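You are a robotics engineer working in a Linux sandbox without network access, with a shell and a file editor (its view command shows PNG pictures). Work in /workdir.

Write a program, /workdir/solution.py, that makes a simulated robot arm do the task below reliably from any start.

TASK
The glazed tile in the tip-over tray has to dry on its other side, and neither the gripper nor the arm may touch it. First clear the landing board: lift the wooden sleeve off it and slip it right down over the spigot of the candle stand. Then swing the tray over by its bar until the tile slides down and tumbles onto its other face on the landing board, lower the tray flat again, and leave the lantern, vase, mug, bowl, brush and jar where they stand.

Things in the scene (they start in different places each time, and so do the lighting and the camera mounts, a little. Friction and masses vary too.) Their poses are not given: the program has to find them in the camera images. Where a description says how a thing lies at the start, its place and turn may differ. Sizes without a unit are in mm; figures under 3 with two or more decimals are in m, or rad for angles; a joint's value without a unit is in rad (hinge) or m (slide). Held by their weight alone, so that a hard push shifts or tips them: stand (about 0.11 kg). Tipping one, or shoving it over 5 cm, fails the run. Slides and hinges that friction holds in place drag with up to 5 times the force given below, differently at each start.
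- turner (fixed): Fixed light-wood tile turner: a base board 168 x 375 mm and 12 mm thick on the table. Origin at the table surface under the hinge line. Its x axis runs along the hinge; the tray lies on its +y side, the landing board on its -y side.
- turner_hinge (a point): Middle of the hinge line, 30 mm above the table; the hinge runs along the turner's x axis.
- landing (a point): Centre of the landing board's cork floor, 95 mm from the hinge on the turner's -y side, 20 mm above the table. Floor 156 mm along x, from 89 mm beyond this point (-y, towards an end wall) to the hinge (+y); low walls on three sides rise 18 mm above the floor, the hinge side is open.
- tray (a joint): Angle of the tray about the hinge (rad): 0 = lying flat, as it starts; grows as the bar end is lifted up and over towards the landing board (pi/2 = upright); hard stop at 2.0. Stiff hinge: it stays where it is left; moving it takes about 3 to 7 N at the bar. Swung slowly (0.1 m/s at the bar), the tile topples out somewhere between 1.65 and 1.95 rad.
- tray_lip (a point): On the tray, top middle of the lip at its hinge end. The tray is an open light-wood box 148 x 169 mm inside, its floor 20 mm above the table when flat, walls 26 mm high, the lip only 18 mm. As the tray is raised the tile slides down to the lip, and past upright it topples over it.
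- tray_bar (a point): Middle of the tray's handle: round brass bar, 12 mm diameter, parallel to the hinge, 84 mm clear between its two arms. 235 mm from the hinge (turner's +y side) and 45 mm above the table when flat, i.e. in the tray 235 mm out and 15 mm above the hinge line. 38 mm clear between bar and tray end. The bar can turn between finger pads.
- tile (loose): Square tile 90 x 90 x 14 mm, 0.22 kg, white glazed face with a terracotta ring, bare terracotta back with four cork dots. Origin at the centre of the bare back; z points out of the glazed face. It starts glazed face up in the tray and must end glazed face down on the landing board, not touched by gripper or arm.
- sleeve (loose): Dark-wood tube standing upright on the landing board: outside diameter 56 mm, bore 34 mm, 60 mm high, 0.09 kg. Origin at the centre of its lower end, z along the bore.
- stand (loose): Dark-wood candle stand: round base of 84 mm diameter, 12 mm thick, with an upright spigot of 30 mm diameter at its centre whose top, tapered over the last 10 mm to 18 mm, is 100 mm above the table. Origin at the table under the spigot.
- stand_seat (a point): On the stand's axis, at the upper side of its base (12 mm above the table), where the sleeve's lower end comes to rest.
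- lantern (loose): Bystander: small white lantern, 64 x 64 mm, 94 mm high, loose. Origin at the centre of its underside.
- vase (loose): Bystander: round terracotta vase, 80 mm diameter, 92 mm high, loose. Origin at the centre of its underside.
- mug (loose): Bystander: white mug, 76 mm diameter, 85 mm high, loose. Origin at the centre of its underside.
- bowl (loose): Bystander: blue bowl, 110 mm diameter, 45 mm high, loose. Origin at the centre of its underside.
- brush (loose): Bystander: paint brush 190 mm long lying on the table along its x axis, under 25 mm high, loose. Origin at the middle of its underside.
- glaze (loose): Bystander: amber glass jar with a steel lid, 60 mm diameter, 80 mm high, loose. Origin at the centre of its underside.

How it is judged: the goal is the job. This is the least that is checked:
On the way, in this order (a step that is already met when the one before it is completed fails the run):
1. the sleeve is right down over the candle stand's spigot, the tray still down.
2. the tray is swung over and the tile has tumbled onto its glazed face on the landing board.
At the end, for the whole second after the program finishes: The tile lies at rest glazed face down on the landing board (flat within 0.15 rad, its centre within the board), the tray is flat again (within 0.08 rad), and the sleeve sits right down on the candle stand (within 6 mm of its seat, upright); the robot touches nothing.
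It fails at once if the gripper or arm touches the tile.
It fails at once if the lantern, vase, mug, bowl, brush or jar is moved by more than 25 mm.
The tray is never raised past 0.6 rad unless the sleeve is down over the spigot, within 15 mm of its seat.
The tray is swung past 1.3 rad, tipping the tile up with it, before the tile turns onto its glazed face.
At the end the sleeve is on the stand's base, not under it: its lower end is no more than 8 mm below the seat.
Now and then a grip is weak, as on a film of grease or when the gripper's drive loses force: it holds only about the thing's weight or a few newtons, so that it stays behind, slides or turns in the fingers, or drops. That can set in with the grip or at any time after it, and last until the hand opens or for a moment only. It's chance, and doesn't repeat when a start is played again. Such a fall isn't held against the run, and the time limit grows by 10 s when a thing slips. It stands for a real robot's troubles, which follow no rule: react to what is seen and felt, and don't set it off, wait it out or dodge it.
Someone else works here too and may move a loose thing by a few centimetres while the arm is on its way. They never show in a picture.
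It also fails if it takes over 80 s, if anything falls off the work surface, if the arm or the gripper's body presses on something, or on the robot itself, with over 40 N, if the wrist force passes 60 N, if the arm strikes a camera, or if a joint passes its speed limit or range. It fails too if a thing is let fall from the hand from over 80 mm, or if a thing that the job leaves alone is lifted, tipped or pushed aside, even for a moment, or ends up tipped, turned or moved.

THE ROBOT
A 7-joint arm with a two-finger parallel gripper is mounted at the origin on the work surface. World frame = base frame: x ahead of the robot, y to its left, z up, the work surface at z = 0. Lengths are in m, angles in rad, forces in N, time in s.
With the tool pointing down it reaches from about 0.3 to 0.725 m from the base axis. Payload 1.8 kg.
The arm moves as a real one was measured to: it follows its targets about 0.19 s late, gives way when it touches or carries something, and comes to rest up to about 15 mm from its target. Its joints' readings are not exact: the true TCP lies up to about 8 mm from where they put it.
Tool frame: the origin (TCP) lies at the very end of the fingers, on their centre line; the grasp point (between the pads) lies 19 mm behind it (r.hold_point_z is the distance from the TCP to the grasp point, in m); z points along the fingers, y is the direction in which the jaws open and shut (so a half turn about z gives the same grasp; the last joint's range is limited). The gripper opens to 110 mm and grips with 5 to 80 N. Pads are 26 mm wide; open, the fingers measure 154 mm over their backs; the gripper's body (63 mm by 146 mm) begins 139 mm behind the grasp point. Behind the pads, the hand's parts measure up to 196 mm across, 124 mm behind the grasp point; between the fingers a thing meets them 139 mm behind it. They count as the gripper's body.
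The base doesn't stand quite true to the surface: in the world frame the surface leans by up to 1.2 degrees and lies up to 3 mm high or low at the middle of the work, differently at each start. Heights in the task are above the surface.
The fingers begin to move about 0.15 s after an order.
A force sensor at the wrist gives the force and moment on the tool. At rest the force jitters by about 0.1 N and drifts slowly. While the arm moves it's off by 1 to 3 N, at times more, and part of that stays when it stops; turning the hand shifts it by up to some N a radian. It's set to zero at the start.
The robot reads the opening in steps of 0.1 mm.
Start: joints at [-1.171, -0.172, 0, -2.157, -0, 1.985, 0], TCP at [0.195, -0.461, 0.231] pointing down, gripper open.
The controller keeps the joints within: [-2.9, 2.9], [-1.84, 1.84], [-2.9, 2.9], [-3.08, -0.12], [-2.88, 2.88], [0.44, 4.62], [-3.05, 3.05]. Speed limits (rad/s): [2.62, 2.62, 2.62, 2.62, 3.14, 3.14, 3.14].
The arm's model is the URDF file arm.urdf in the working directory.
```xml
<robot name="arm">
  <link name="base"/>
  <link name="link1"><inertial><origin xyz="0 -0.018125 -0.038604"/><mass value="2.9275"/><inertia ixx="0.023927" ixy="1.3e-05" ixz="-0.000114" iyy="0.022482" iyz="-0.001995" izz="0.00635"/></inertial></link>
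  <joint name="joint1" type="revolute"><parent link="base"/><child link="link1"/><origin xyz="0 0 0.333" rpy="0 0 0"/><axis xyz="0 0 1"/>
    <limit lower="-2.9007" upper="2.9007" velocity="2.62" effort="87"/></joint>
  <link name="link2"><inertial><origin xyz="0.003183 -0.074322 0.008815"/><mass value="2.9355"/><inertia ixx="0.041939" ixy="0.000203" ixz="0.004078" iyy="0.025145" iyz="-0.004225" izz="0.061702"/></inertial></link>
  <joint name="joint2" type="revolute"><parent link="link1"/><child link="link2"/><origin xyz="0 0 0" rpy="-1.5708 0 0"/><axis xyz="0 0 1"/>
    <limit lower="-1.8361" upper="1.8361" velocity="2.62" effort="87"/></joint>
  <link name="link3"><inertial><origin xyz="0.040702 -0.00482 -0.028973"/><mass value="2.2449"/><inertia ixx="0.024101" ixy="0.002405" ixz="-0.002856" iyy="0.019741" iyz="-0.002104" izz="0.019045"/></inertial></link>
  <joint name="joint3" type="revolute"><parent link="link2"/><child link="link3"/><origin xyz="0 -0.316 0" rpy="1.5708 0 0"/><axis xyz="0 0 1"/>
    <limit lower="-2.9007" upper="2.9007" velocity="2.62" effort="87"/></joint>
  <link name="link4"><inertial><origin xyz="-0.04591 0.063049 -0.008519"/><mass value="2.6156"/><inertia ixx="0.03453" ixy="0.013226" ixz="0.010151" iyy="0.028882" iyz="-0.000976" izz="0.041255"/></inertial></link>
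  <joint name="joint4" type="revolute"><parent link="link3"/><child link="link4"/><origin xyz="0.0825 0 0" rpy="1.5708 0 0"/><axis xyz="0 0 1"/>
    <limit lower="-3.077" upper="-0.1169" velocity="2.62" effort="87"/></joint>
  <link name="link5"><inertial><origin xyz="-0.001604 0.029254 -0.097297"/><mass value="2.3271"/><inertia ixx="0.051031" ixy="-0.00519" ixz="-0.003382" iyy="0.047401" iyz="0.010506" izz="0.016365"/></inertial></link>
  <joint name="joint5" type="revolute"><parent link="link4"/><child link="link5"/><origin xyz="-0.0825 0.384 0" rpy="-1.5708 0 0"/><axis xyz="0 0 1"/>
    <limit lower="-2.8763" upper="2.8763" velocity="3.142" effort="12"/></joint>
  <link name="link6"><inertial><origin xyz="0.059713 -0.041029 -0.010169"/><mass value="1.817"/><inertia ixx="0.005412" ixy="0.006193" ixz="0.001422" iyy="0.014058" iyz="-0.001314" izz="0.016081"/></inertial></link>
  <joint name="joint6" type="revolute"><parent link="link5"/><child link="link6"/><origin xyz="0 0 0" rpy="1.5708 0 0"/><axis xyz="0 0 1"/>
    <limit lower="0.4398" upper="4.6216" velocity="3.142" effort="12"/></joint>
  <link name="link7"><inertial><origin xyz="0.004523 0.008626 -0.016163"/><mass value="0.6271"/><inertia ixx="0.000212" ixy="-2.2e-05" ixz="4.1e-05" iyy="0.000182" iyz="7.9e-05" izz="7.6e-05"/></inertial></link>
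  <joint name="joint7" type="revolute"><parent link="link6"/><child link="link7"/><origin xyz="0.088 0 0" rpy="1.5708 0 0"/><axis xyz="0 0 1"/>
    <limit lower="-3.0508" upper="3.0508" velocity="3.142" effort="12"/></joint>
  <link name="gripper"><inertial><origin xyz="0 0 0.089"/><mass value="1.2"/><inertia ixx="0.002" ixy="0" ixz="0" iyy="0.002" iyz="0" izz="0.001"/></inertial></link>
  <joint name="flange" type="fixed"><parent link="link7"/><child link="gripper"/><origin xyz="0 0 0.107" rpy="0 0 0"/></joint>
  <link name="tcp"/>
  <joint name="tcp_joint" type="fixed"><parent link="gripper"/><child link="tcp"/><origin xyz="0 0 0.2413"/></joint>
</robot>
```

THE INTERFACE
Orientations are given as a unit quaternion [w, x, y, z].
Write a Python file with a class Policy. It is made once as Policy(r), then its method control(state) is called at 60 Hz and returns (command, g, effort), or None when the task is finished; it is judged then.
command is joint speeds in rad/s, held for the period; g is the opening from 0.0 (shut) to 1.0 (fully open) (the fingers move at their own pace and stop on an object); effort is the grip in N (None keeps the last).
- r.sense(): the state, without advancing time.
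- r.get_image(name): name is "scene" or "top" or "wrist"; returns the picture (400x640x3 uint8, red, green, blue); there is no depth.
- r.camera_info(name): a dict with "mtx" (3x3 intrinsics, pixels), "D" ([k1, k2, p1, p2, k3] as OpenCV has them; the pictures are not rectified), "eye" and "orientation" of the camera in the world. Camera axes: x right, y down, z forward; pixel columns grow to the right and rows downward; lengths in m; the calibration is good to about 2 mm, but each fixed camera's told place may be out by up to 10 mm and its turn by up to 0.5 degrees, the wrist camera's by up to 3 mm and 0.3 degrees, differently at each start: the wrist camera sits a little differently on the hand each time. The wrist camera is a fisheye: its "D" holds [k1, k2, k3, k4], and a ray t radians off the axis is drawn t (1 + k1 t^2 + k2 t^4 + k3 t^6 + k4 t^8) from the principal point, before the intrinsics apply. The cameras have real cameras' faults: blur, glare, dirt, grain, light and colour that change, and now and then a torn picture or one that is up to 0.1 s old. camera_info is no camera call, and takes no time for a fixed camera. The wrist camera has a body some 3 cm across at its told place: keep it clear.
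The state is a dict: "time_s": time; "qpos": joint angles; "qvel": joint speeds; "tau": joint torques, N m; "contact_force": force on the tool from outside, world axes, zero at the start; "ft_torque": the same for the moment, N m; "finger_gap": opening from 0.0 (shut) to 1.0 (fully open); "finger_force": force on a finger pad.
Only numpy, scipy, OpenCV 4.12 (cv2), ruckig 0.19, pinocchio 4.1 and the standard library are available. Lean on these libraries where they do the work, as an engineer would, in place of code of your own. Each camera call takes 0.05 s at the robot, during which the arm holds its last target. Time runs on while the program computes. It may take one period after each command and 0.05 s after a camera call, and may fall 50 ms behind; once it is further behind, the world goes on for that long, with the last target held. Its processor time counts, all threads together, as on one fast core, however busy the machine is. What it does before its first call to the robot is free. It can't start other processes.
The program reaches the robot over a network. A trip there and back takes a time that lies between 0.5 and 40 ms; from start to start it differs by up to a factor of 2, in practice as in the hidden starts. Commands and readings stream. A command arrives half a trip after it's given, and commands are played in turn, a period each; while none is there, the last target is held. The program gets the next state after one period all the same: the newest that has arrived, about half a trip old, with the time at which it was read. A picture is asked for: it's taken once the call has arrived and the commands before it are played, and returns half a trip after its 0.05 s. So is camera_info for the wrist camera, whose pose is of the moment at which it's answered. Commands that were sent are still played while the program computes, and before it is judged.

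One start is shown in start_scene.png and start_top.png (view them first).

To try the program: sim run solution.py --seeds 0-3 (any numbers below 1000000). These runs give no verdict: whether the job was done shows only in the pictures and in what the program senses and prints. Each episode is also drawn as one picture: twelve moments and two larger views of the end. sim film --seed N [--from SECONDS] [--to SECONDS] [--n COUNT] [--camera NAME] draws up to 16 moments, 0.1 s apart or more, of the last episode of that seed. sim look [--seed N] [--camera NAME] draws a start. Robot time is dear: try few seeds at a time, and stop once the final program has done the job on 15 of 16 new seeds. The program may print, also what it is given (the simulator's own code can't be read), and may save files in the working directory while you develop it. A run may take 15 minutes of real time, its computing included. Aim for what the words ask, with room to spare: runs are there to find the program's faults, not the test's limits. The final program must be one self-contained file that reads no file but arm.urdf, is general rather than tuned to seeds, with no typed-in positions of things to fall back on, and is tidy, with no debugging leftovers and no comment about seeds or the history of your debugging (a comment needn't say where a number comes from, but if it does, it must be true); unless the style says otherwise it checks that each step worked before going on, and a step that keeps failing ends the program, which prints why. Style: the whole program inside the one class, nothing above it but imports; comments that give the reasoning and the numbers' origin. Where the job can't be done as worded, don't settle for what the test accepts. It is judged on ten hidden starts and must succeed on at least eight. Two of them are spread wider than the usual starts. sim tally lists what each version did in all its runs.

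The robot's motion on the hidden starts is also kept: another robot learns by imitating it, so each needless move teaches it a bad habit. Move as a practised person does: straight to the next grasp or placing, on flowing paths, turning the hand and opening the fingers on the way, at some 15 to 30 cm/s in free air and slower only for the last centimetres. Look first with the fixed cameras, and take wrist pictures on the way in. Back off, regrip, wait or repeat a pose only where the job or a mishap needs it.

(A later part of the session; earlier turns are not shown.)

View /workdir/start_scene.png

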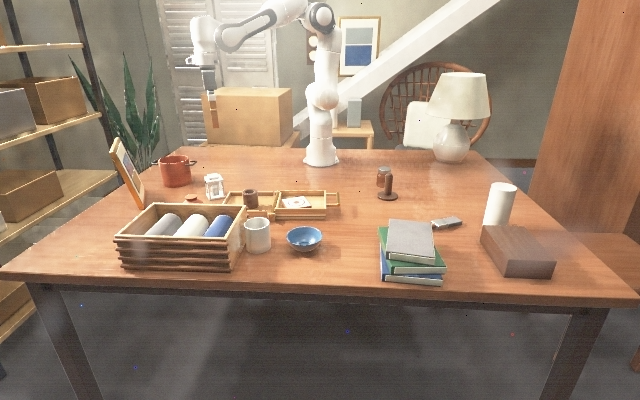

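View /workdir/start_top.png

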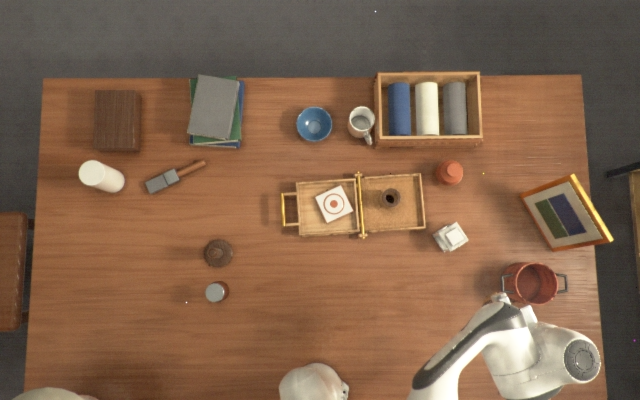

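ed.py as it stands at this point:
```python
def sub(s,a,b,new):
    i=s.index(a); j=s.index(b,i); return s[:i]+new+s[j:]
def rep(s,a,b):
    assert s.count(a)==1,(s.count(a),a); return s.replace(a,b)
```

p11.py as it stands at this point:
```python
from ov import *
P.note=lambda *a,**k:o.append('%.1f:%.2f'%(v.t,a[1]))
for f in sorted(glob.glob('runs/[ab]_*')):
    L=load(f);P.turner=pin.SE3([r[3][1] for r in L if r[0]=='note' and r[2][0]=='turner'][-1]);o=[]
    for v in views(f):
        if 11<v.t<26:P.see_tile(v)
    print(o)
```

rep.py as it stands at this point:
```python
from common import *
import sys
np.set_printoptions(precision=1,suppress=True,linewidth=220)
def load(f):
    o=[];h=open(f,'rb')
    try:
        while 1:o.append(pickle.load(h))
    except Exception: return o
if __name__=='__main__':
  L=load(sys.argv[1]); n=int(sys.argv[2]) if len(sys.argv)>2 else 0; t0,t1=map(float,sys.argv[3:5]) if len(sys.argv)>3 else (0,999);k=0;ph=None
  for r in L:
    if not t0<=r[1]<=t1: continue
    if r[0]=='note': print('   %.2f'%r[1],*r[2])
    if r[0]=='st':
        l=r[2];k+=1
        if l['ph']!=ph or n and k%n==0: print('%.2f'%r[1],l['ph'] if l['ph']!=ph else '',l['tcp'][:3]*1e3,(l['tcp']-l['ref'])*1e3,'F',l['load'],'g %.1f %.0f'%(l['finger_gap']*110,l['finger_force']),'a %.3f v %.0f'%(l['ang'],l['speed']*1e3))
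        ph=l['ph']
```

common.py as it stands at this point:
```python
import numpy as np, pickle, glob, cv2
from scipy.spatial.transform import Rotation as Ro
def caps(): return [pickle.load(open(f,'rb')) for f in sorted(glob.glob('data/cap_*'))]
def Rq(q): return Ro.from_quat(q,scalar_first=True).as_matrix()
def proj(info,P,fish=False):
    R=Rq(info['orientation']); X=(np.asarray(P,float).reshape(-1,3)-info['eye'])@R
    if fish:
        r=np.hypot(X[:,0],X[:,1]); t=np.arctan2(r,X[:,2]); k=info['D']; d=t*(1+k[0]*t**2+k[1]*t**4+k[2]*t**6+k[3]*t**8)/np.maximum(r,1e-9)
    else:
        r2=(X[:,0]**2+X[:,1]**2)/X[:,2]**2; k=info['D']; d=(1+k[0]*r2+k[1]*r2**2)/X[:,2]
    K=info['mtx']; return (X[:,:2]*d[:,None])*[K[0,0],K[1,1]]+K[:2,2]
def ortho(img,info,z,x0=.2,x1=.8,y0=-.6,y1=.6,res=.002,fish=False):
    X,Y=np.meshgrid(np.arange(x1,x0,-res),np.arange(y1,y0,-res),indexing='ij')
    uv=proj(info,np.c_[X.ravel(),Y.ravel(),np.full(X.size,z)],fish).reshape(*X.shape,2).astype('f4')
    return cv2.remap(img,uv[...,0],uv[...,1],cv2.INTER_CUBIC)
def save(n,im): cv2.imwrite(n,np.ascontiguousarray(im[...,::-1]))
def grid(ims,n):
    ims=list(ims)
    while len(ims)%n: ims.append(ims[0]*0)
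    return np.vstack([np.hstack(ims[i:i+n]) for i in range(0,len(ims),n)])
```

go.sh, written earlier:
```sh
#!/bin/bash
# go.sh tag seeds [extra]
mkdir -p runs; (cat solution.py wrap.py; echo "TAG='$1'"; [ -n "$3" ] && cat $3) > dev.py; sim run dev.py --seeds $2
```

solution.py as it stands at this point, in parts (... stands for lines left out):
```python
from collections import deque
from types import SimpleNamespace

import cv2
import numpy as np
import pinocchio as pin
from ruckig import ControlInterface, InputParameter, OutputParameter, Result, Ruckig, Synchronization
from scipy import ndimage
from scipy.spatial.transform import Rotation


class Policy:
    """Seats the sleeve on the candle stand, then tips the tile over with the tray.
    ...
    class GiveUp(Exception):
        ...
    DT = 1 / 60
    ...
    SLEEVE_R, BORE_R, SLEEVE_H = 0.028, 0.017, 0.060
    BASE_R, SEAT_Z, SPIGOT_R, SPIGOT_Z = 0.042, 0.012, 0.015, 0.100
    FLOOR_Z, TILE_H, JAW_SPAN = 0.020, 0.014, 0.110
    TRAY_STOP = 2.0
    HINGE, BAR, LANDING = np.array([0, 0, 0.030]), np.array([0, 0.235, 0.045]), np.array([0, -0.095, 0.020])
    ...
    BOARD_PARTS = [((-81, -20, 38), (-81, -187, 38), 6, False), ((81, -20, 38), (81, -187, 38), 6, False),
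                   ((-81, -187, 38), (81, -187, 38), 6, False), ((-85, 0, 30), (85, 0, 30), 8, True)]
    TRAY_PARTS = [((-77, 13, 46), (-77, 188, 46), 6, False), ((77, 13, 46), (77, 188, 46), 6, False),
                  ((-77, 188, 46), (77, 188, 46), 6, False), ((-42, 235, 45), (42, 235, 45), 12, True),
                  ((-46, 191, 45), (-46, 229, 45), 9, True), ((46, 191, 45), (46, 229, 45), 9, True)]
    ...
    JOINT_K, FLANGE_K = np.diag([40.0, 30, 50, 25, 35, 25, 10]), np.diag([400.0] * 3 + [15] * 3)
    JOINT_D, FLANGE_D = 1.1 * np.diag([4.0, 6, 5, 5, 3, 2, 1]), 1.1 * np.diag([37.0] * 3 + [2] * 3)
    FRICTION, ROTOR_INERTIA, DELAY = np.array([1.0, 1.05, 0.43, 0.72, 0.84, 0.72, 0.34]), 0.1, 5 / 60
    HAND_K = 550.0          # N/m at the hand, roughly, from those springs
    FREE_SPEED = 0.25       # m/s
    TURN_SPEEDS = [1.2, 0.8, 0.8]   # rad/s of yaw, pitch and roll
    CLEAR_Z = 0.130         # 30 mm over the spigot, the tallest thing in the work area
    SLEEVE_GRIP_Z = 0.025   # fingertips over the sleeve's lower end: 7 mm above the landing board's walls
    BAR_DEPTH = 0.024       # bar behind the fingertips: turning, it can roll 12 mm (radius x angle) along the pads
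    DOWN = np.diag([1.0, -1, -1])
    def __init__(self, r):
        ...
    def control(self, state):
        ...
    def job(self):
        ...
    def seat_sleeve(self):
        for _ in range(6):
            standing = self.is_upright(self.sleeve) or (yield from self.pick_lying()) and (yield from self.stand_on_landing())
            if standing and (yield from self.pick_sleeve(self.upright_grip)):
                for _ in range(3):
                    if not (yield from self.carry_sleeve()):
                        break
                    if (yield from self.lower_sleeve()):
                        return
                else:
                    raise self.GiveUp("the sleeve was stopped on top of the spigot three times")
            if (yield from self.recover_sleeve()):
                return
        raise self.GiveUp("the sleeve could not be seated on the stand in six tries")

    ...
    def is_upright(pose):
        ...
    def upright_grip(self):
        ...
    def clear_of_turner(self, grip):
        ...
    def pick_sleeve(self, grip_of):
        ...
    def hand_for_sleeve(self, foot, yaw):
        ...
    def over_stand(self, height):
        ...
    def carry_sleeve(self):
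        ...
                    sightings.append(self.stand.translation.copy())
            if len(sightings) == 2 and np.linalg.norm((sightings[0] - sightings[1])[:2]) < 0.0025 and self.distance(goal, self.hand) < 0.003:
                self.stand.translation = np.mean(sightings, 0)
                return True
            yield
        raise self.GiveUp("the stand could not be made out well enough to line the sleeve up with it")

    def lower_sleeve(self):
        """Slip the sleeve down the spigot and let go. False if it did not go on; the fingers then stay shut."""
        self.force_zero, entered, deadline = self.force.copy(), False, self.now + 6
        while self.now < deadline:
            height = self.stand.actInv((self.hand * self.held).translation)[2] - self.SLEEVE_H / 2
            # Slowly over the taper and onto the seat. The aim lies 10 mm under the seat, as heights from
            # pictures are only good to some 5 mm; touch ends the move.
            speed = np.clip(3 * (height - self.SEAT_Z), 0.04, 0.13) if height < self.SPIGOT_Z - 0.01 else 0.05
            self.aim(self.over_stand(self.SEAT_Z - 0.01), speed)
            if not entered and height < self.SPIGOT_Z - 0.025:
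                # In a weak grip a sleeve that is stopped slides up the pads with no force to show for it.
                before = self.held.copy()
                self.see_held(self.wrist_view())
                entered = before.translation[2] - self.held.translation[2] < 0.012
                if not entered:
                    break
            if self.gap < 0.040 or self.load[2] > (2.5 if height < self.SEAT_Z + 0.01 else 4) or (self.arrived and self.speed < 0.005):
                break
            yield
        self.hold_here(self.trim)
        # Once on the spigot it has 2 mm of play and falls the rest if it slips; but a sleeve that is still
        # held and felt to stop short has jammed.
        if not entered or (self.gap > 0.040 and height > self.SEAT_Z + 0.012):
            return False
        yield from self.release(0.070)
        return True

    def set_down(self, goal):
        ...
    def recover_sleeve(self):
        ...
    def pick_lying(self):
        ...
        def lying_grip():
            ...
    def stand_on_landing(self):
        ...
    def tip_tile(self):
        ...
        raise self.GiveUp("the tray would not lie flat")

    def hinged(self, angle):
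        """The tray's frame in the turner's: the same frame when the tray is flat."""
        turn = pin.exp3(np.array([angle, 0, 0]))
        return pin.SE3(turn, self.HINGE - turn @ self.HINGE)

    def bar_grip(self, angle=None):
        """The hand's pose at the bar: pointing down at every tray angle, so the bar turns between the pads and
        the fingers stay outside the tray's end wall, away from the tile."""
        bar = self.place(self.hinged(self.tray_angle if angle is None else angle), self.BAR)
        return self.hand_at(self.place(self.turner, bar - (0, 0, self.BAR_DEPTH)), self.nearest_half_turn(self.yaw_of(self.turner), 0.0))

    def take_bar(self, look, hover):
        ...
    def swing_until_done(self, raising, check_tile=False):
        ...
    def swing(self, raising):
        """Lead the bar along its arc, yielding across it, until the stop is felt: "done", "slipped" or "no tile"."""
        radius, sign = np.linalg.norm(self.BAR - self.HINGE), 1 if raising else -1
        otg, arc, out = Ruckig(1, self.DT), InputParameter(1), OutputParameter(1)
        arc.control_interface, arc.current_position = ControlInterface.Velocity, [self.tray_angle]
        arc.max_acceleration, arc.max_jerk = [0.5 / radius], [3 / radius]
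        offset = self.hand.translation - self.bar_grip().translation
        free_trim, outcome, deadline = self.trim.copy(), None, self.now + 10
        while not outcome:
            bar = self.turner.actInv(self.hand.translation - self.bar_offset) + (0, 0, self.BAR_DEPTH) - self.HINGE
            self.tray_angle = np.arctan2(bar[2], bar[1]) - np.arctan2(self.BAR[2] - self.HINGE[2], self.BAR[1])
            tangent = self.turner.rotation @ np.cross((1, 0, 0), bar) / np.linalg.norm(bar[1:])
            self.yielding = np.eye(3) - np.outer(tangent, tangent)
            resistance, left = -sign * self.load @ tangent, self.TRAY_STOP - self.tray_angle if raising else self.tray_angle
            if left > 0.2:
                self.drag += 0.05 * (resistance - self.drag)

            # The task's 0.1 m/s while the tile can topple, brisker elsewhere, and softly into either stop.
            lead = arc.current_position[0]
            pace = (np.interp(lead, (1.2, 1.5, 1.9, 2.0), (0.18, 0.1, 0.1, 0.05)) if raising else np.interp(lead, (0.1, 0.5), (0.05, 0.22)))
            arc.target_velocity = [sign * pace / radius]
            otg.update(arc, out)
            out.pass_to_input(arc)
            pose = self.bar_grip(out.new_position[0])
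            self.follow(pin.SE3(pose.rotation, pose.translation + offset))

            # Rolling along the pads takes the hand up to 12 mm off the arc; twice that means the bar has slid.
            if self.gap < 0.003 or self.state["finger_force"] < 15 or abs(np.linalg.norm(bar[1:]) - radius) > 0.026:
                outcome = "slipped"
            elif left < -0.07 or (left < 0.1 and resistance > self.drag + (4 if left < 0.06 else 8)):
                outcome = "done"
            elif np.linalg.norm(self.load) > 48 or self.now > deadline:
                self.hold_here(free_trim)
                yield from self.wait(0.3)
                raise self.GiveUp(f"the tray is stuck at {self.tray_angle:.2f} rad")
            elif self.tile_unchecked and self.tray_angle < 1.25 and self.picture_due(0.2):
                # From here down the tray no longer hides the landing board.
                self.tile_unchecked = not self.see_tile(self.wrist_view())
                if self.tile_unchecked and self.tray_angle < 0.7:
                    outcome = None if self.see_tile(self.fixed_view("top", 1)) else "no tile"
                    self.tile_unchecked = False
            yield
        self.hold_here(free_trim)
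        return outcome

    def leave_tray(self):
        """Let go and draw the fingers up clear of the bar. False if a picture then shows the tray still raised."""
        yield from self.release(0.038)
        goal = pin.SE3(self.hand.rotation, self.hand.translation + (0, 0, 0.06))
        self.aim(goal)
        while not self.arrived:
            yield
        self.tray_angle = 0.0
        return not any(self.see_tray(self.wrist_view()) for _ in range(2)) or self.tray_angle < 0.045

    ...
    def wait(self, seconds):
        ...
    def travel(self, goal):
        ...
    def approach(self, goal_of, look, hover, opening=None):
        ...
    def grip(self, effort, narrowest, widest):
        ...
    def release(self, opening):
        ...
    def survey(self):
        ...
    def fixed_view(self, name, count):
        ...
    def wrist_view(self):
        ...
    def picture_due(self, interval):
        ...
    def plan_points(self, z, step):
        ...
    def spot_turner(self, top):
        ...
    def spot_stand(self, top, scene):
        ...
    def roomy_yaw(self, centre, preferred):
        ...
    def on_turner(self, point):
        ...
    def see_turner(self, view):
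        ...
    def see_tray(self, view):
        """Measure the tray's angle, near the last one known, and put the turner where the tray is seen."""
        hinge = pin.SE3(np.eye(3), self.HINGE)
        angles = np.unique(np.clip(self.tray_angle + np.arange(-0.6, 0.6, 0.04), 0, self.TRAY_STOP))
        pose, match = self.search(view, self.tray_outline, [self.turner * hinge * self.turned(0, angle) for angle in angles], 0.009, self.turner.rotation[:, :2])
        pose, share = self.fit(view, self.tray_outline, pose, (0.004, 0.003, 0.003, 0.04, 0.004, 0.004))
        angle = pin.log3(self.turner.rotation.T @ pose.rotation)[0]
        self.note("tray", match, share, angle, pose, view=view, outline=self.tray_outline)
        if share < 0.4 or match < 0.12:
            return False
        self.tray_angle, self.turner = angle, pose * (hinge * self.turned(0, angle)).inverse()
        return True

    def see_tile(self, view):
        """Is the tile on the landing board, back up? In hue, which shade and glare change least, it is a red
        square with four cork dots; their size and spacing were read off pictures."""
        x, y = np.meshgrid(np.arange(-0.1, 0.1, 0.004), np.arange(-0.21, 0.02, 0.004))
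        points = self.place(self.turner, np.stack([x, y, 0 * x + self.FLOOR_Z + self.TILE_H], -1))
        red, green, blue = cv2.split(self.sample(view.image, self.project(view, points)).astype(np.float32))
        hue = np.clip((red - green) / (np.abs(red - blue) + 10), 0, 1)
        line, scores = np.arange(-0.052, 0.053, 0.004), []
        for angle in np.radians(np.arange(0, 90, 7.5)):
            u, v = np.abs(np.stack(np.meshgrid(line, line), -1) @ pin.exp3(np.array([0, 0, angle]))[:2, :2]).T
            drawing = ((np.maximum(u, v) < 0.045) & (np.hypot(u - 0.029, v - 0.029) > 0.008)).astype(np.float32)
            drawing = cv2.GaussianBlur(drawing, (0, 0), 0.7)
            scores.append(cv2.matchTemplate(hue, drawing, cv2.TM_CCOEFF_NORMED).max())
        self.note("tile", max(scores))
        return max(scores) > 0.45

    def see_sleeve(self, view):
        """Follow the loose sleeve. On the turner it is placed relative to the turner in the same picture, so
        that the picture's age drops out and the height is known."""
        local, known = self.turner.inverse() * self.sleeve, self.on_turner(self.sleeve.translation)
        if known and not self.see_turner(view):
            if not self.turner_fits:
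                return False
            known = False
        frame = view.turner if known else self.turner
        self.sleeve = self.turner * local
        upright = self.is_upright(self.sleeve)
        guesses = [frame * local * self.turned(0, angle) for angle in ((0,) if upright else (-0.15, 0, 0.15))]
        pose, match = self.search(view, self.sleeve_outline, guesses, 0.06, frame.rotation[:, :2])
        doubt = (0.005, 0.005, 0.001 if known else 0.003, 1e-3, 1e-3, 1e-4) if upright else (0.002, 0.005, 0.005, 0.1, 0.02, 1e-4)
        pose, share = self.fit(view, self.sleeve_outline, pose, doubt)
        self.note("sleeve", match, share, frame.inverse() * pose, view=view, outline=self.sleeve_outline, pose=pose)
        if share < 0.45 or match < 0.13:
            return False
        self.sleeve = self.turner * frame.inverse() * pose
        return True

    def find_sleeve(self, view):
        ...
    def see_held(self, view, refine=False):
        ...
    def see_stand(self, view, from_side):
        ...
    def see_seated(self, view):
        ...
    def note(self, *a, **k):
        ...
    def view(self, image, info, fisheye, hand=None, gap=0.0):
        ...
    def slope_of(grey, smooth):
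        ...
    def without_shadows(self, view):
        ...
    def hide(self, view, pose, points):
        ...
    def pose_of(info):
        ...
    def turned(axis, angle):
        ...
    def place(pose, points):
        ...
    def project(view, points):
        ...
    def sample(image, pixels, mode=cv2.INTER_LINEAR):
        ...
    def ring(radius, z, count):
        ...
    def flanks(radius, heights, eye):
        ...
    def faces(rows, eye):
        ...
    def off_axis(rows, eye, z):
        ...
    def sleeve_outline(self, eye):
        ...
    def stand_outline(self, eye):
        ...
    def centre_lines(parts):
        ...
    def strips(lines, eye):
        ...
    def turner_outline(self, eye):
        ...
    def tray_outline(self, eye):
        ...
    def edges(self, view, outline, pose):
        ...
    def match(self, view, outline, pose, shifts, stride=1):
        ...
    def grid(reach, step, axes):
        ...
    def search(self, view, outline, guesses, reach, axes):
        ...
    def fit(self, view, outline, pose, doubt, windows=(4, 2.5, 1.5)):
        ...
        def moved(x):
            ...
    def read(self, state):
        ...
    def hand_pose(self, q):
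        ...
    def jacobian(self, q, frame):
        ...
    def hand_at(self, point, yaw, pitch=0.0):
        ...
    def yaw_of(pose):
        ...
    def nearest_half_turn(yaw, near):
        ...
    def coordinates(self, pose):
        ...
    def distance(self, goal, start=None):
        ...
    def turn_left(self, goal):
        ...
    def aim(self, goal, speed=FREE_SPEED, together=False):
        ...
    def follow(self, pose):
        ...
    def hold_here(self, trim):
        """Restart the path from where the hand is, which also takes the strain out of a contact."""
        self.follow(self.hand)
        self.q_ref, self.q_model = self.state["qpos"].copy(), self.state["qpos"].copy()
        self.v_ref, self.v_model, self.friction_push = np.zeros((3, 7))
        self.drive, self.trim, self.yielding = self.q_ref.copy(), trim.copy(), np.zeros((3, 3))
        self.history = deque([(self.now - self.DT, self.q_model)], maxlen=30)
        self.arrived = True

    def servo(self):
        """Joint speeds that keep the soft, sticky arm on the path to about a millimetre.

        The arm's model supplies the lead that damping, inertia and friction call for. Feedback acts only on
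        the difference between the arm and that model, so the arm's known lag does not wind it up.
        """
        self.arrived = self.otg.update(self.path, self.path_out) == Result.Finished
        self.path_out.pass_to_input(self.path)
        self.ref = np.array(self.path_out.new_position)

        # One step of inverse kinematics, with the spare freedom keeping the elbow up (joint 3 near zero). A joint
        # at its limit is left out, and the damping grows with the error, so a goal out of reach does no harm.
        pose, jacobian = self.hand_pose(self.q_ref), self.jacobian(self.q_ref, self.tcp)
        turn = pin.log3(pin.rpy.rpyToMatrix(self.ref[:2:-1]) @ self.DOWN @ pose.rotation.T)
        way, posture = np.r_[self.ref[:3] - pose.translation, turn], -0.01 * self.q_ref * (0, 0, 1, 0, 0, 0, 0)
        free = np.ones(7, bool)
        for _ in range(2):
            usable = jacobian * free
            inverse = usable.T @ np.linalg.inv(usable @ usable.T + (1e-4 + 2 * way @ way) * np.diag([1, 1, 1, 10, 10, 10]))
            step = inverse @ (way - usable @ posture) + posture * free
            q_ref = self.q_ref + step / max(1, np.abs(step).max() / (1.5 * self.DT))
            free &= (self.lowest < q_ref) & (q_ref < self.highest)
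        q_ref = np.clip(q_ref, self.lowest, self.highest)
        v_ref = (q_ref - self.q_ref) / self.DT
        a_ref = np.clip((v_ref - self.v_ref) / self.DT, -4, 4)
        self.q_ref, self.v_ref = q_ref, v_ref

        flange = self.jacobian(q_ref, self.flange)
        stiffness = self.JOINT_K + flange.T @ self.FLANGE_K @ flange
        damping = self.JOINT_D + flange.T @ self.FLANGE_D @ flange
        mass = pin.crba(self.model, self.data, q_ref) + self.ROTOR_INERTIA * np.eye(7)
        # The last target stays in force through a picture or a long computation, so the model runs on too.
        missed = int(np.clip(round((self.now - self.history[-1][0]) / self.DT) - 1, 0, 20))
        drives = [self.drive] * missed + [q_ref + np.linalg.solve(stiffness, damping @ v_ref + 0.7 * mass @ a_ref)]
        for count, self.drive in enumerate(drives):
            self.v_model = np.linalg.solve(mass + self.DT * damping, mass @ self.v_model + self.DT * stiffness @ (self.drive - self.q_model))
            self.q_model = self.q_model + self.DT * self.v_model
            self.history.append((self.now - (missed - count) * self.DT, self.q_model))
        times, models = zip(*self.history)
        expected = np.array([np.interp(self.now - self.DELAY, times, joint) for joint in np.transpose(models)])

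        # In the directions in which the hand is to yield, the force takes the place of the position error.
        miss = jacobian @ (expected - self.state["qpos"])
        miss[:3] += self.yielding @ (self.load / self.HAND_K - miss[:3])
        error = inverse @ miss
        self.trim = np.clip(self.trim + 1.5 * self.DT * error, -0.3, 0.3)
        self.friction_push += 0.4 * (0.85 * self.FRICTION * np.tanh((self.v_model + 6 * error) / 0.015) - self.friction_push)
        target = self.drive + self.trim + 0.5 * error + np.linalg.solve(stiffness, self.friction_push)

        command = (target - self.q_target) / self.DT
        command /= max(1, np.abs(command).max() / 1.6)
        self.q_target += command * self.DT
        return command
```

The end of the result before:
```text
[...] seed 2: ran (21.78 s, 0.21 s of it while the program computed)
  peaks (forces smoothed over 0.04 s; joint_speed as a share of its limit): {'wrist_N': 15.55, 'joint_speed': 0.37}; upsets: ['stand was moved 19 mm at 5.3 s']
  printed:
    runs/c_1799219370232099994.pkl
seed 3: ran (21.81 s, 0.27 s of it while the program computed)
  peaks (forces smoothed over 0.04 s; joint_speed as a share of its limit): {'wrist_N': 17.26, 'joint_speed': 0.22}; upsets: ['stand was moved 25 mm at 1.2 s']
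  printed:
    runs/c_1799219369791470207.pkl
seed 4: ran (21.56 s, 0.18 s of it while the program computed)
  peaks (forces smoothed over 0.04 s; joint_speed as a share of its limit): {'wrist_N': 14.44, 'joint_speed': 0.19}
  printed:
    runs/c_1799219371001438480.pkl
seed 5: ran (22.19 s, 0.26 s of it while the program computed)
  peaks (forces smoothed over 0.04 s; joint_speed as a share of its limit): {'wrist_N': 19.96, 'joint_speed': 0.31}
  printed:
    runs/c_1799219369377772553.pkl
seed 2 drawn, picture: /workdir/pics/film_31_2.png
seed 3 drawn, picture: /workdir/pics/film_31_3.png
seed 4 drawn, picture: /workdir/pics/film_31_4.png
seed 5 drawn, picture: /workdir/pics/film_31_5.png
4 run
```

```bash
cd /workdir; python - <<'E'
from ed import *
s=open('solution.py').read()
s=sub(s,"        line, scores = np.arange(-0.052","    def see_sleeve",'''        line, best = np.arange(-0.052, 0.053, 0.004), 0.0
        for angle in np.radians(np.arange(0, 90, 7.5)):
            u, v = np.abs(np.stack(np.meshgrid(line, line), -1) @ pin.exp3(np.array([0, 0, angle]))[:2, :2]).T
            square, dots = np.maximum(u, v), np.exp(-(np.hypot(u - 0.029, v - 0.029) / 0.008) ** 4)
            # The board's own corner can pass for the square, so the dots must be there too.
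            outer = cv2.matchTemplate(hue, np.float32(square < 0.045), cv2.TM_CCOEFF_NORMED)
            inner = cv2.matchTemplate(hue, np.float32(-dots), cv2.TM_CCOEFF_NORMED, mask=np.uint8(square < 0.04))
            best = max(best, np.minimum(outer + 0.25, np.nan_to_num(inner, posinf=0)).max())
        self.note("tile", best)
        return best > 0.45

''')
open('solution.py','w').write(s)
E
sed -i 's/\[ab\]/[abc]/' p11.py; time python p11.py
cat > summ.py <<'E'
from rep import *
import pinocchio as pin
for f in sorted(glob.glob('runs/%s_*'%sys.argv[1])):
    L=load(f);N=[(r[1],r[2]) for r in L if r[0]=='note'];S=[r[2] for r in L if r[0]=='st'];print(f)
    for k,c in (('turner',(1,2)),('sleeve',(1,2)),('held',(1,2,3)),('stand',(1,2)),('tile',(1,)),('tray',(1,2,3))):
        print('  ',k,' '.join('/'.join('%.2f'%n[i] for i in c) for t,n in N if n[0]==k))
    print('   stand',[n[3][:3] for t,n in N if n[0]=='stand'][-5:]); print('   held',[(n[4][0],n[4][2],n[4][4]) for t,n in N if n[0]=='held'])
    ph=None;o=[]
    for s in S:
        if s['ph']!=ph: o.append('%.1f %s'%(s['time_s'],s['ph'].split('/')[-1]));ph=s['ph']
    print('   ',', '.join(o))
    I=[s for s in S if s['ph'].endswith('lower_sleeve')]
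    if I:
        F=np.array([s['load'] for s in I[1:]]);z=np.array([s['tcp'][2] for s in I[1:]]);m=z>z[-1]+.01
        print('   insert: Fxy %.1f Fz %.1f, end Fz %.1f z %.1f, miss %.1f'%(np.hypot(*F[m,:2].T).max() if m.any() else 0,F[m,2].max() if m.any() else 0,F[-1,2],z[-1]*1e3,max([0]+[np.linalg.norm((s['tcp']-s['ref'])[:2])*1e3 for s in I if z[-1]+.07<s['tcp'][2]<z[-1]+.09])))
    W=[s for s in S if s['ph'].endswith('swing')]
    if W: print('   swing: max angle %.3f end %.3f Fmax %.0f'%(max(s['ang'] for s in W),W[-1]['ang'],max(np.linalg.norm(s['load']) for s in W)))
E
python summ.py c
python -c "
from common import *
cv2.imwrite('a.png',grid([cv2.imread(f)[675:] for f in sorted(glob.glob('pics/film_31_*'))],1))"
```

View /workdir/a.png

```text
['13.7:0.35', '14.0:0.37', '14.4:0.30', '14.7:0.32', '15.1:0.25', '16.7:0.35', '18.2:0.33', '19.8:0.33', '20.3:0.37', '21.8:0.88', '24.9:0.89']
['11.1:0.29', '11.5:0.30', '13.0:0.29', '14.6:0.26', '16.2:0.36', '16.7:0.35', '18.3:0.46', '21.3:0.48']
['12.5:0.37', '13.4:0.40', '13.6:0.37', '13.8:0.42', '16.4:0.33']
['11.1:0.39']
['11.2:0.37', '11.6:0.37', '11.9:0.34', '12.3:0.37', '18.1:0.59', '18.4:0.62', '18.6:0.77', '18.9:0.40', '23.2:0.67', '23.5:0.62', '23.7:0.76', '24.0:0.82']
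['11.6:0.36', '12.0:0.36', '12.3:0.35', '12.7:0.32', '18.6:0.89', '18.8:0.90', '20.8:0.83']
['11.5:0.33', '11.9:0.36', '12.2:0.31', '12.6:0.29', '18.5:0.89', '20.8:0.83']
['11.1:0.34', '11.5:0.37', '11.8:0.36', '12.2:0.34', '18.1:0.89', '20.5:0.79']
['11.1:0.38', '11.5:0.36', '11.9:0.37', '12.2:0.34', '18.1:0.57', '20.4:0.88']
['11.2:0.36', '11.6:0.29', '12.0:0.36', '17.9:0.57', '20.2:0.40']
runs/c_1799219369377772553.pkl
   turner 0.47/0.76 0.49/0.70 0.47/0.86 0.49/0.96 0.52/0.77 0.49/0.77 0.49/0.83 0.42/0.77
   sleeve 0.50/0.65 0.55/0.56 0.46/0.59 0.44/0.70
   held 0.78/0.44/0.79 0.78/0.54/0.79 0.81/0.56/0.79 0.76/0.56/0.78 0.75/0.47/0.71 0.71/0.48/0.65 0.68/0.46/0.66 0.53/0.40/0.54
   stand 0.43/0.53 0.38/0.46 0.37/0.44 0.40/0.49 0.42/0.69 0.45/0.47
   tile 0.89
   tray 0.50/0.80/-0.03
   stand [[527.3, -417.7, -1.6], [527.6, -419.2, -1.6], [528.7, -419.6, -1.6], [526.4, -418.7, -1.6], [528.4, -417.9, -1.6]]
   held [(-0.3, -7.5, -0.5), (-0.1, -8.2, -0.5), (-0.1, -7.9, -0.4), (-0.1, -8.1, -0.5), (-0.8, -6.5, -0.6), (-0.7, -6.7, -0.5), (-0.8, -6.6, -0.6), (-0.6, -7.0, -0.7)]
    0.0 approach, 3.3 grip, 3.5 carry_sleeve, 6.2 lower_sleeve, 8.6 release, 8.8 approach, 13.3 grip, 13.6 swing, 20.6 release, 20.8 
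   insert: Fxy 0.8 Fz 1.2, end Fz 0.2 z 26.9, miss 1.1
   swing: max angle 2.016 end 0.016 Fmax 11
runs/c_1799219369791470207.pkl
   turner 0.56/0.83 0.56/0.76 0.56/0.74 0.56/0.77 0.63/0.65 0.63/0.68 0.53/0.72 0.46/0.76
   sleeve 0.46/0.48 0.30/0.52 0.27/0.57 0.20/0.76
   held 0.82/0.48/0.86 0.86/0.44/0.86 0.84/0.38/0.83 0.70/0.32/0.69 0.78/0.28/0.72 0.80/0.28/0.72 0.68/0.23/0.59
   stand 0.25/0.51 0.28/0.48 0.36/0.57 0.44/0.78 0.44/0.70
   tile 0.95
   tray 0.60/0.70/0.01
   stand [[468.4, -393.1, -4.2], [468.5, -389.3, -4.2], [468.2, -389.9, -4.2], [468.3, -389.3, -4.1], [467.9, -389.5, -4.2]]
   held [(-0.8, -6.3, 0.4), (-0.8, -6.6, 0.6), (-0.8, -6.2, 0.5), (-2.5, -2.6, 1.2), (-2.3, -2.8, 1.8), (-2.1, -3.2, 1.8), (-1.8, -3.4, 2.1)]
    0.0 approach, 3.3 grip, 3.5 carry_sleeve, 6.1 lower_sleeve, 8.3 release, 8.5 approach, 12.9 grip, 13.2 swing, 20.2 release, 20.5 
   insert: Fxy 0.9 Fz 0.8, end Fz 0.6 z 32.2, miss 1.0
   swing: max angle 2.003 end 0.018 Fmax 13
runs/c_1799219370232099994.pkl
   turner 0.49/0.76 0.51/0.76 0.50/0.70 0.50/0.60 0.49/0.67 0.48/0.79 0.48/0.74 0.48/0.71 0.38/0.78
   sleeve 0.31/0.57 0.24/0.43 0.21/0.67 0.24/0.79 0.26/0.83
   held 0.83/0.44/0.89 0.86/0.43/0.85 0.84/0.42/0.82 0.80/0.27/0.76 0.78/0.26/0.62 0.73/0.26/0.66 0.66/0.27/0.62
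   stand 0.46/0.69 0.37/0.43 0.24/0.56 0.49/0.80 0.46/0.71
   tile 0.57
   tray 0.49/0.62/0.04
   stand [[587.7, -366.6, -1.0], [604.1, -375.3, 2.5], [604.1, -377.1, 2.5], [604.5, -378.2, 2.5], [604.6, -377.5, 2.5]]
   held [(-0.7, -7.6, -0.0), (-0.7, -7.6, -0.3), (-0.7, -7.6, -0.2), (-1.3, -6.0, -0.2), (-3.9, -1.2, 1.2), (-3.6, -1.9, 1.1), (-2.4, -3.3, 2.4)]
    0.0 approach, 3.6 grip, 3.9 carry_sleeve, 6.3 lower_sleeve, 8.6 release, 8.8 approach, 12.8 grip, 13.1 swing, 20.2 release, 20.4 
   insert: Fxy 0.9 Fz 0.9, end Fz -0.5 z 30.0, miss 0.9
   swing: max angle 2.004 end 0.020 Fmax 13
runs/c_1799219371001438480.pkl
   turner 0.48/0.74 0.48/0.73 0.50/0.80 0.48/0.83 0.55/0.85 0.54/0.66 0.50/0.67 0.45/0.74 0.38/0.77
   sleeve 0.38/0.61 0.28/0.32 0.18/0.62 0.19/0.86 0.17/0.86
   held 0.83/0.49/0.87 0.90/0.43/0.92 0.89/0.34/0.87 0.82/0.24/0.62 0.82/0.20/0.69 0.69/0.12/0.64
   stand 0.28/0.52 0.25/0.54 0.34/0.73 0.45/0.77 0.46/0.97
   tile 0.58
   tray 0.46/0.70/-0.02
   stand [[528.9, -365.9, 3.3], [529.3, -365.2, 3.4], [530.3, -365.1, 3.4], [530.0, -365.2, 3.4], [529.8, -364.3, 3.4]]
   held [(-1.2, -6.5, -0.4), (-1.3, -6.1, -0.3), (-1.4, -6.4, -0.5), (-4.5, 0.1, 1.3), (-4.8, 0.5, 1.2), (-3.8, -0.2, 2.8)]
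    0.0 approach, 3.7 grip, 3.9 carry_sleeve, 6.1 lower_sleeve, 8.4 release, 8.6 approach, 12.6 grip, 12.9 swing, 20.0 release, 20.2 
   insert: Fxy 0.6 Fz 0.9, end Fz 0.4 z 38.6, miss 1.1
   swing: max angle 2.002 end 0.024 Fmax 13

real	0m4.598s
user	0m4.723s
sys	0m0.540s
```

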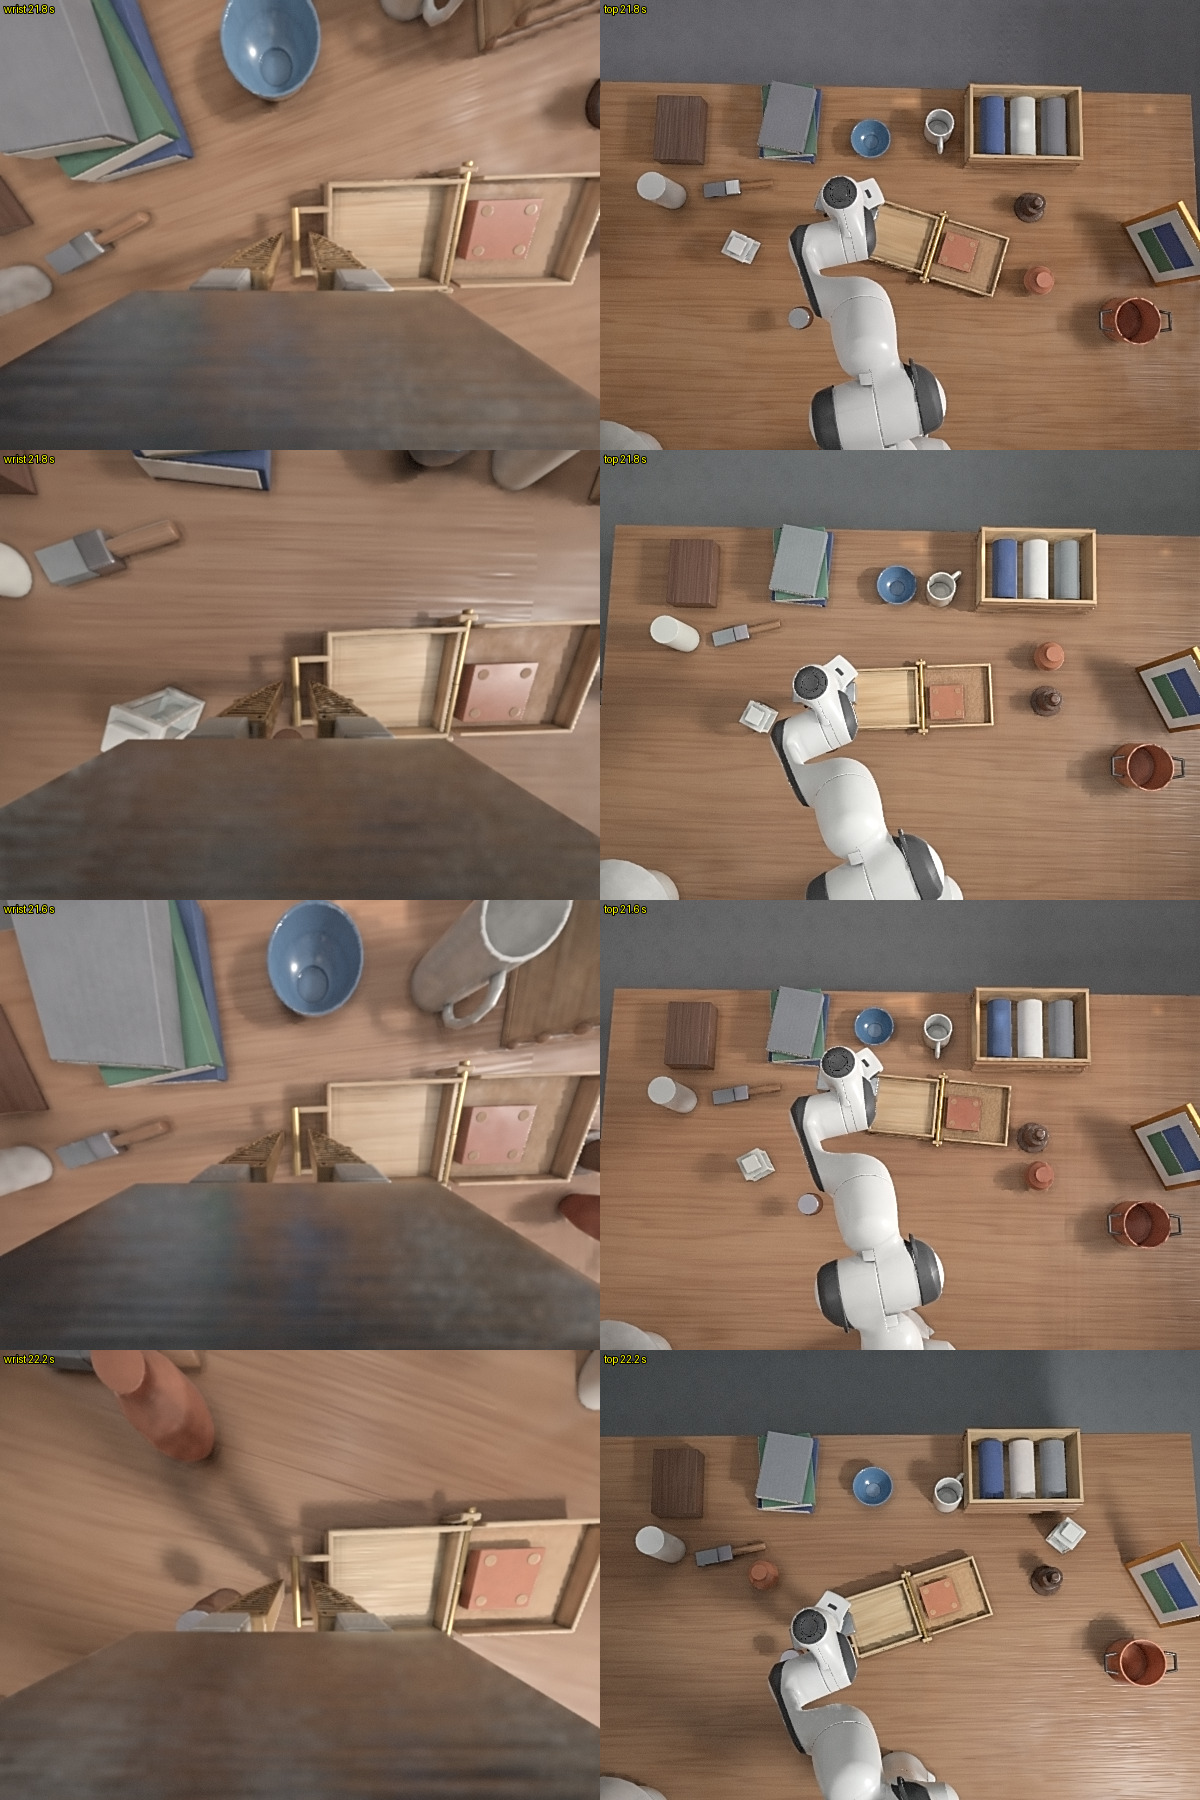

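```bash
cd /workdir; python - <<'E'
from ed import *
s=open('solution.py').read()
s=rep(s,"        self.arrived = True\n","")
s=rep(s,"        self.arrived = self.otg.update(self.path, self.path_out) == Result.Finished\n","        self.otg.update(self.path, self.path_out)\n")
s=rep(s,"from ruckig import ControlInterface, InputParameter, OutputParameter, Result, Ruckig","from ruckig import ControlInterface, InputParameter, OutputParameter, Ruckig")
s=rep(s,"    def aim(",'''    @property
    def arrived(self):
        return np.allclose(self.ref, self.path.target_position, atol=3e-4) and self.speed < 0.02

    def aim(''')
s=rep(s," or (self.arrived and self.speed < 0.005):"," or self.arrived:")
s=rep(s,"self.over_stand(self.SEAT_Z - 0.01), speed","self.over_stand(self.SEAT_Z - 0.014), speed").replace("The aim lies 10 mm under the seat, as heights from\n            # pictures are only good to some 5 mm","The aim lies 14 mm under the seat, as heights from\n            # pictures can be 7 mm out")
s=rep(s,"return best > 0.45","return best > 0.48")
s=rep(s,'''        angle = pin.log3(self.turner.rotation.T @ pose.rotation)[0]
''','''        bar = self.place(pose, self.BAR - self.HINGE)
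        angle = self.angle_of(self.turner.actInv(bar))
''')
s=rep(s,"        self.tray_angle, self.turner = angle, pose * (hinge * self.turned(0, angle)).inverse()\n","        self.tray_angle = angle\n        self.turner.translation += bar - self.place(self.turner * self.hinged(angle), self.BAR)\n")
s=rep(s,"    def bar_grip(",'''    def angle_of(self, bar):
        """The tray's angle for a place of the bar in the turner's frame."""
        return np.arctan2(*(bar - self.HINGE)[:0:-1]) - np.arctan2(*(self.BAR - self.HINGE)[:0:-1])

    def bar_grip(''')
s=rep(s,"np.arctan2(bar[2], bar[1]) - np.arctan2(self.BAR[2] - self.HINGE[2], self.BAR[1])","self.angle_of(bar + self.HINGE)")
s=rep(s,"self.tray_angle < 0.045","self.tray_angle < 0.05")
open('solution.py','w').write(s)
E
cat > inj.py <<'E'
Logged = Policy
class Policy(Logged):
    def control(s, st):
        o = super().control(st)
        if o is None: return o
        if not hasattr(s,'inj'):
            s.inj={}; s.until=-1; s.rng=np.random.default_rng(int(abs(s.stand.translation[0])*1e3)); s.frac=s.rng.uniform(.2,.85); s.a1=s.rng.uniform(.15,1.9); s.a2=s.rng.uniform(.15,1.9); s.span=s.distance(s.stand,s.sleeve); print('inject',s.frac,s.a1,s.a2)
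        g = s.steps; n=[]
        while g is not None and hasattr(g,'gi_code'): n.append(g); g = g.gi_yieldfrom
        name=n[-1].gi_code.co_name
        def fire(k,dur,gap):
            if k not in s.inj: s.inj[k]=1; s.until=s.now+dur; s.og=gap/.11; s.put('note',s.now,['INJECT',k],None)
        if 'S' in TAG and name=='carry_sleeve' and s.distance(s.picked_at,s.hand)>s.frac*s.span: fire('drop',.15,.066)
        if 'B' in TAG and name=='swing':
            up=n[-1].gi_frame.f_locals['raising']
            if up and s.tray_angle>s.a1: fire('up',.2,.03)
            if not up and s.tray_angle<s.a2: fire('down',.2,.03)
        return (o[0],s.og,o[2]) if s.now<s.until else o
E
./go.sh dSB 6-9 inj.py
```

```text
seed 6: stopped at 16.70 s: the arm or the gripper's body pressed on something with over 40 N (arm wrist1 on table_c0) (16.7 s, 0.37 s of it while the program computed)
  peaks (forces smoothed over 0.04 s; joint_speed as a share of its limit): {'wrist_N': 8.95, 'joint_speed': 0.52}
  printed:
    runs/dSB_1799219503460032104.pkl
    inject 0.555025396984384 1.8367372319537192 1.5263897297861122
seed 7: ran (12.55 s, 0.47 s of it while the program computed)
  peaks (forces smoothed over 0.04 s; joint_speed as a share of its limit): {'wrist_N': 20.81, 'joint_speed': 0.58}
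  printed:
    runs/dSB_1799219503383612856.pkl
    inject 0.27338593523221727 1.0140648149709193 0.634400668233425
    Stopped at 11.2 s: the hand is held up, far off its path
seed 8: ran (31.45 s, 1.15 s of it while the program computed)
  peaks (forces smoothed over 0.04 s; joint_speed as a share of its limit): {'wrist_N': 36.42, 'joint_speed': 0.59}; upsets: ['stand was moved 16 mm at 5.7 s']
  printed:
    runs/dSB_1799219503709873443.pkl
    inject 0.532251638670951 1.6210218461005168 0.4310816641639982
    Stopped at 30.1 s: the hand is held up, far off its path
seed 9: ran (13.47 s, 0.7 s of it while the program computed)
  peaks (forces smoothed over 0.04 s; joint_speed as a share of its limit): {'wrist_N': 56.21, 'joint_speed': 0.55}; upsets: ['stand was moved 22 mm at 5.9 s']
  printed:
    runs/dSB_1799219502052349286.pkl
    inject 0.45894663692054033 0.17194197549629192 0.37432958349317225
    Stopped at 12.2 s: the hand is held up, far off its path
seed 6 drawn, picture: /workdir/pics/film_35_6.png
seed 7 drawn, picture: /workdir/pics/film_35_7.png
seed 8 drawn, picture: /workdir/pics/film_35_8.png
seed 9 drawn, picture: /workdir/pics/film_35_9.png
4 run
```

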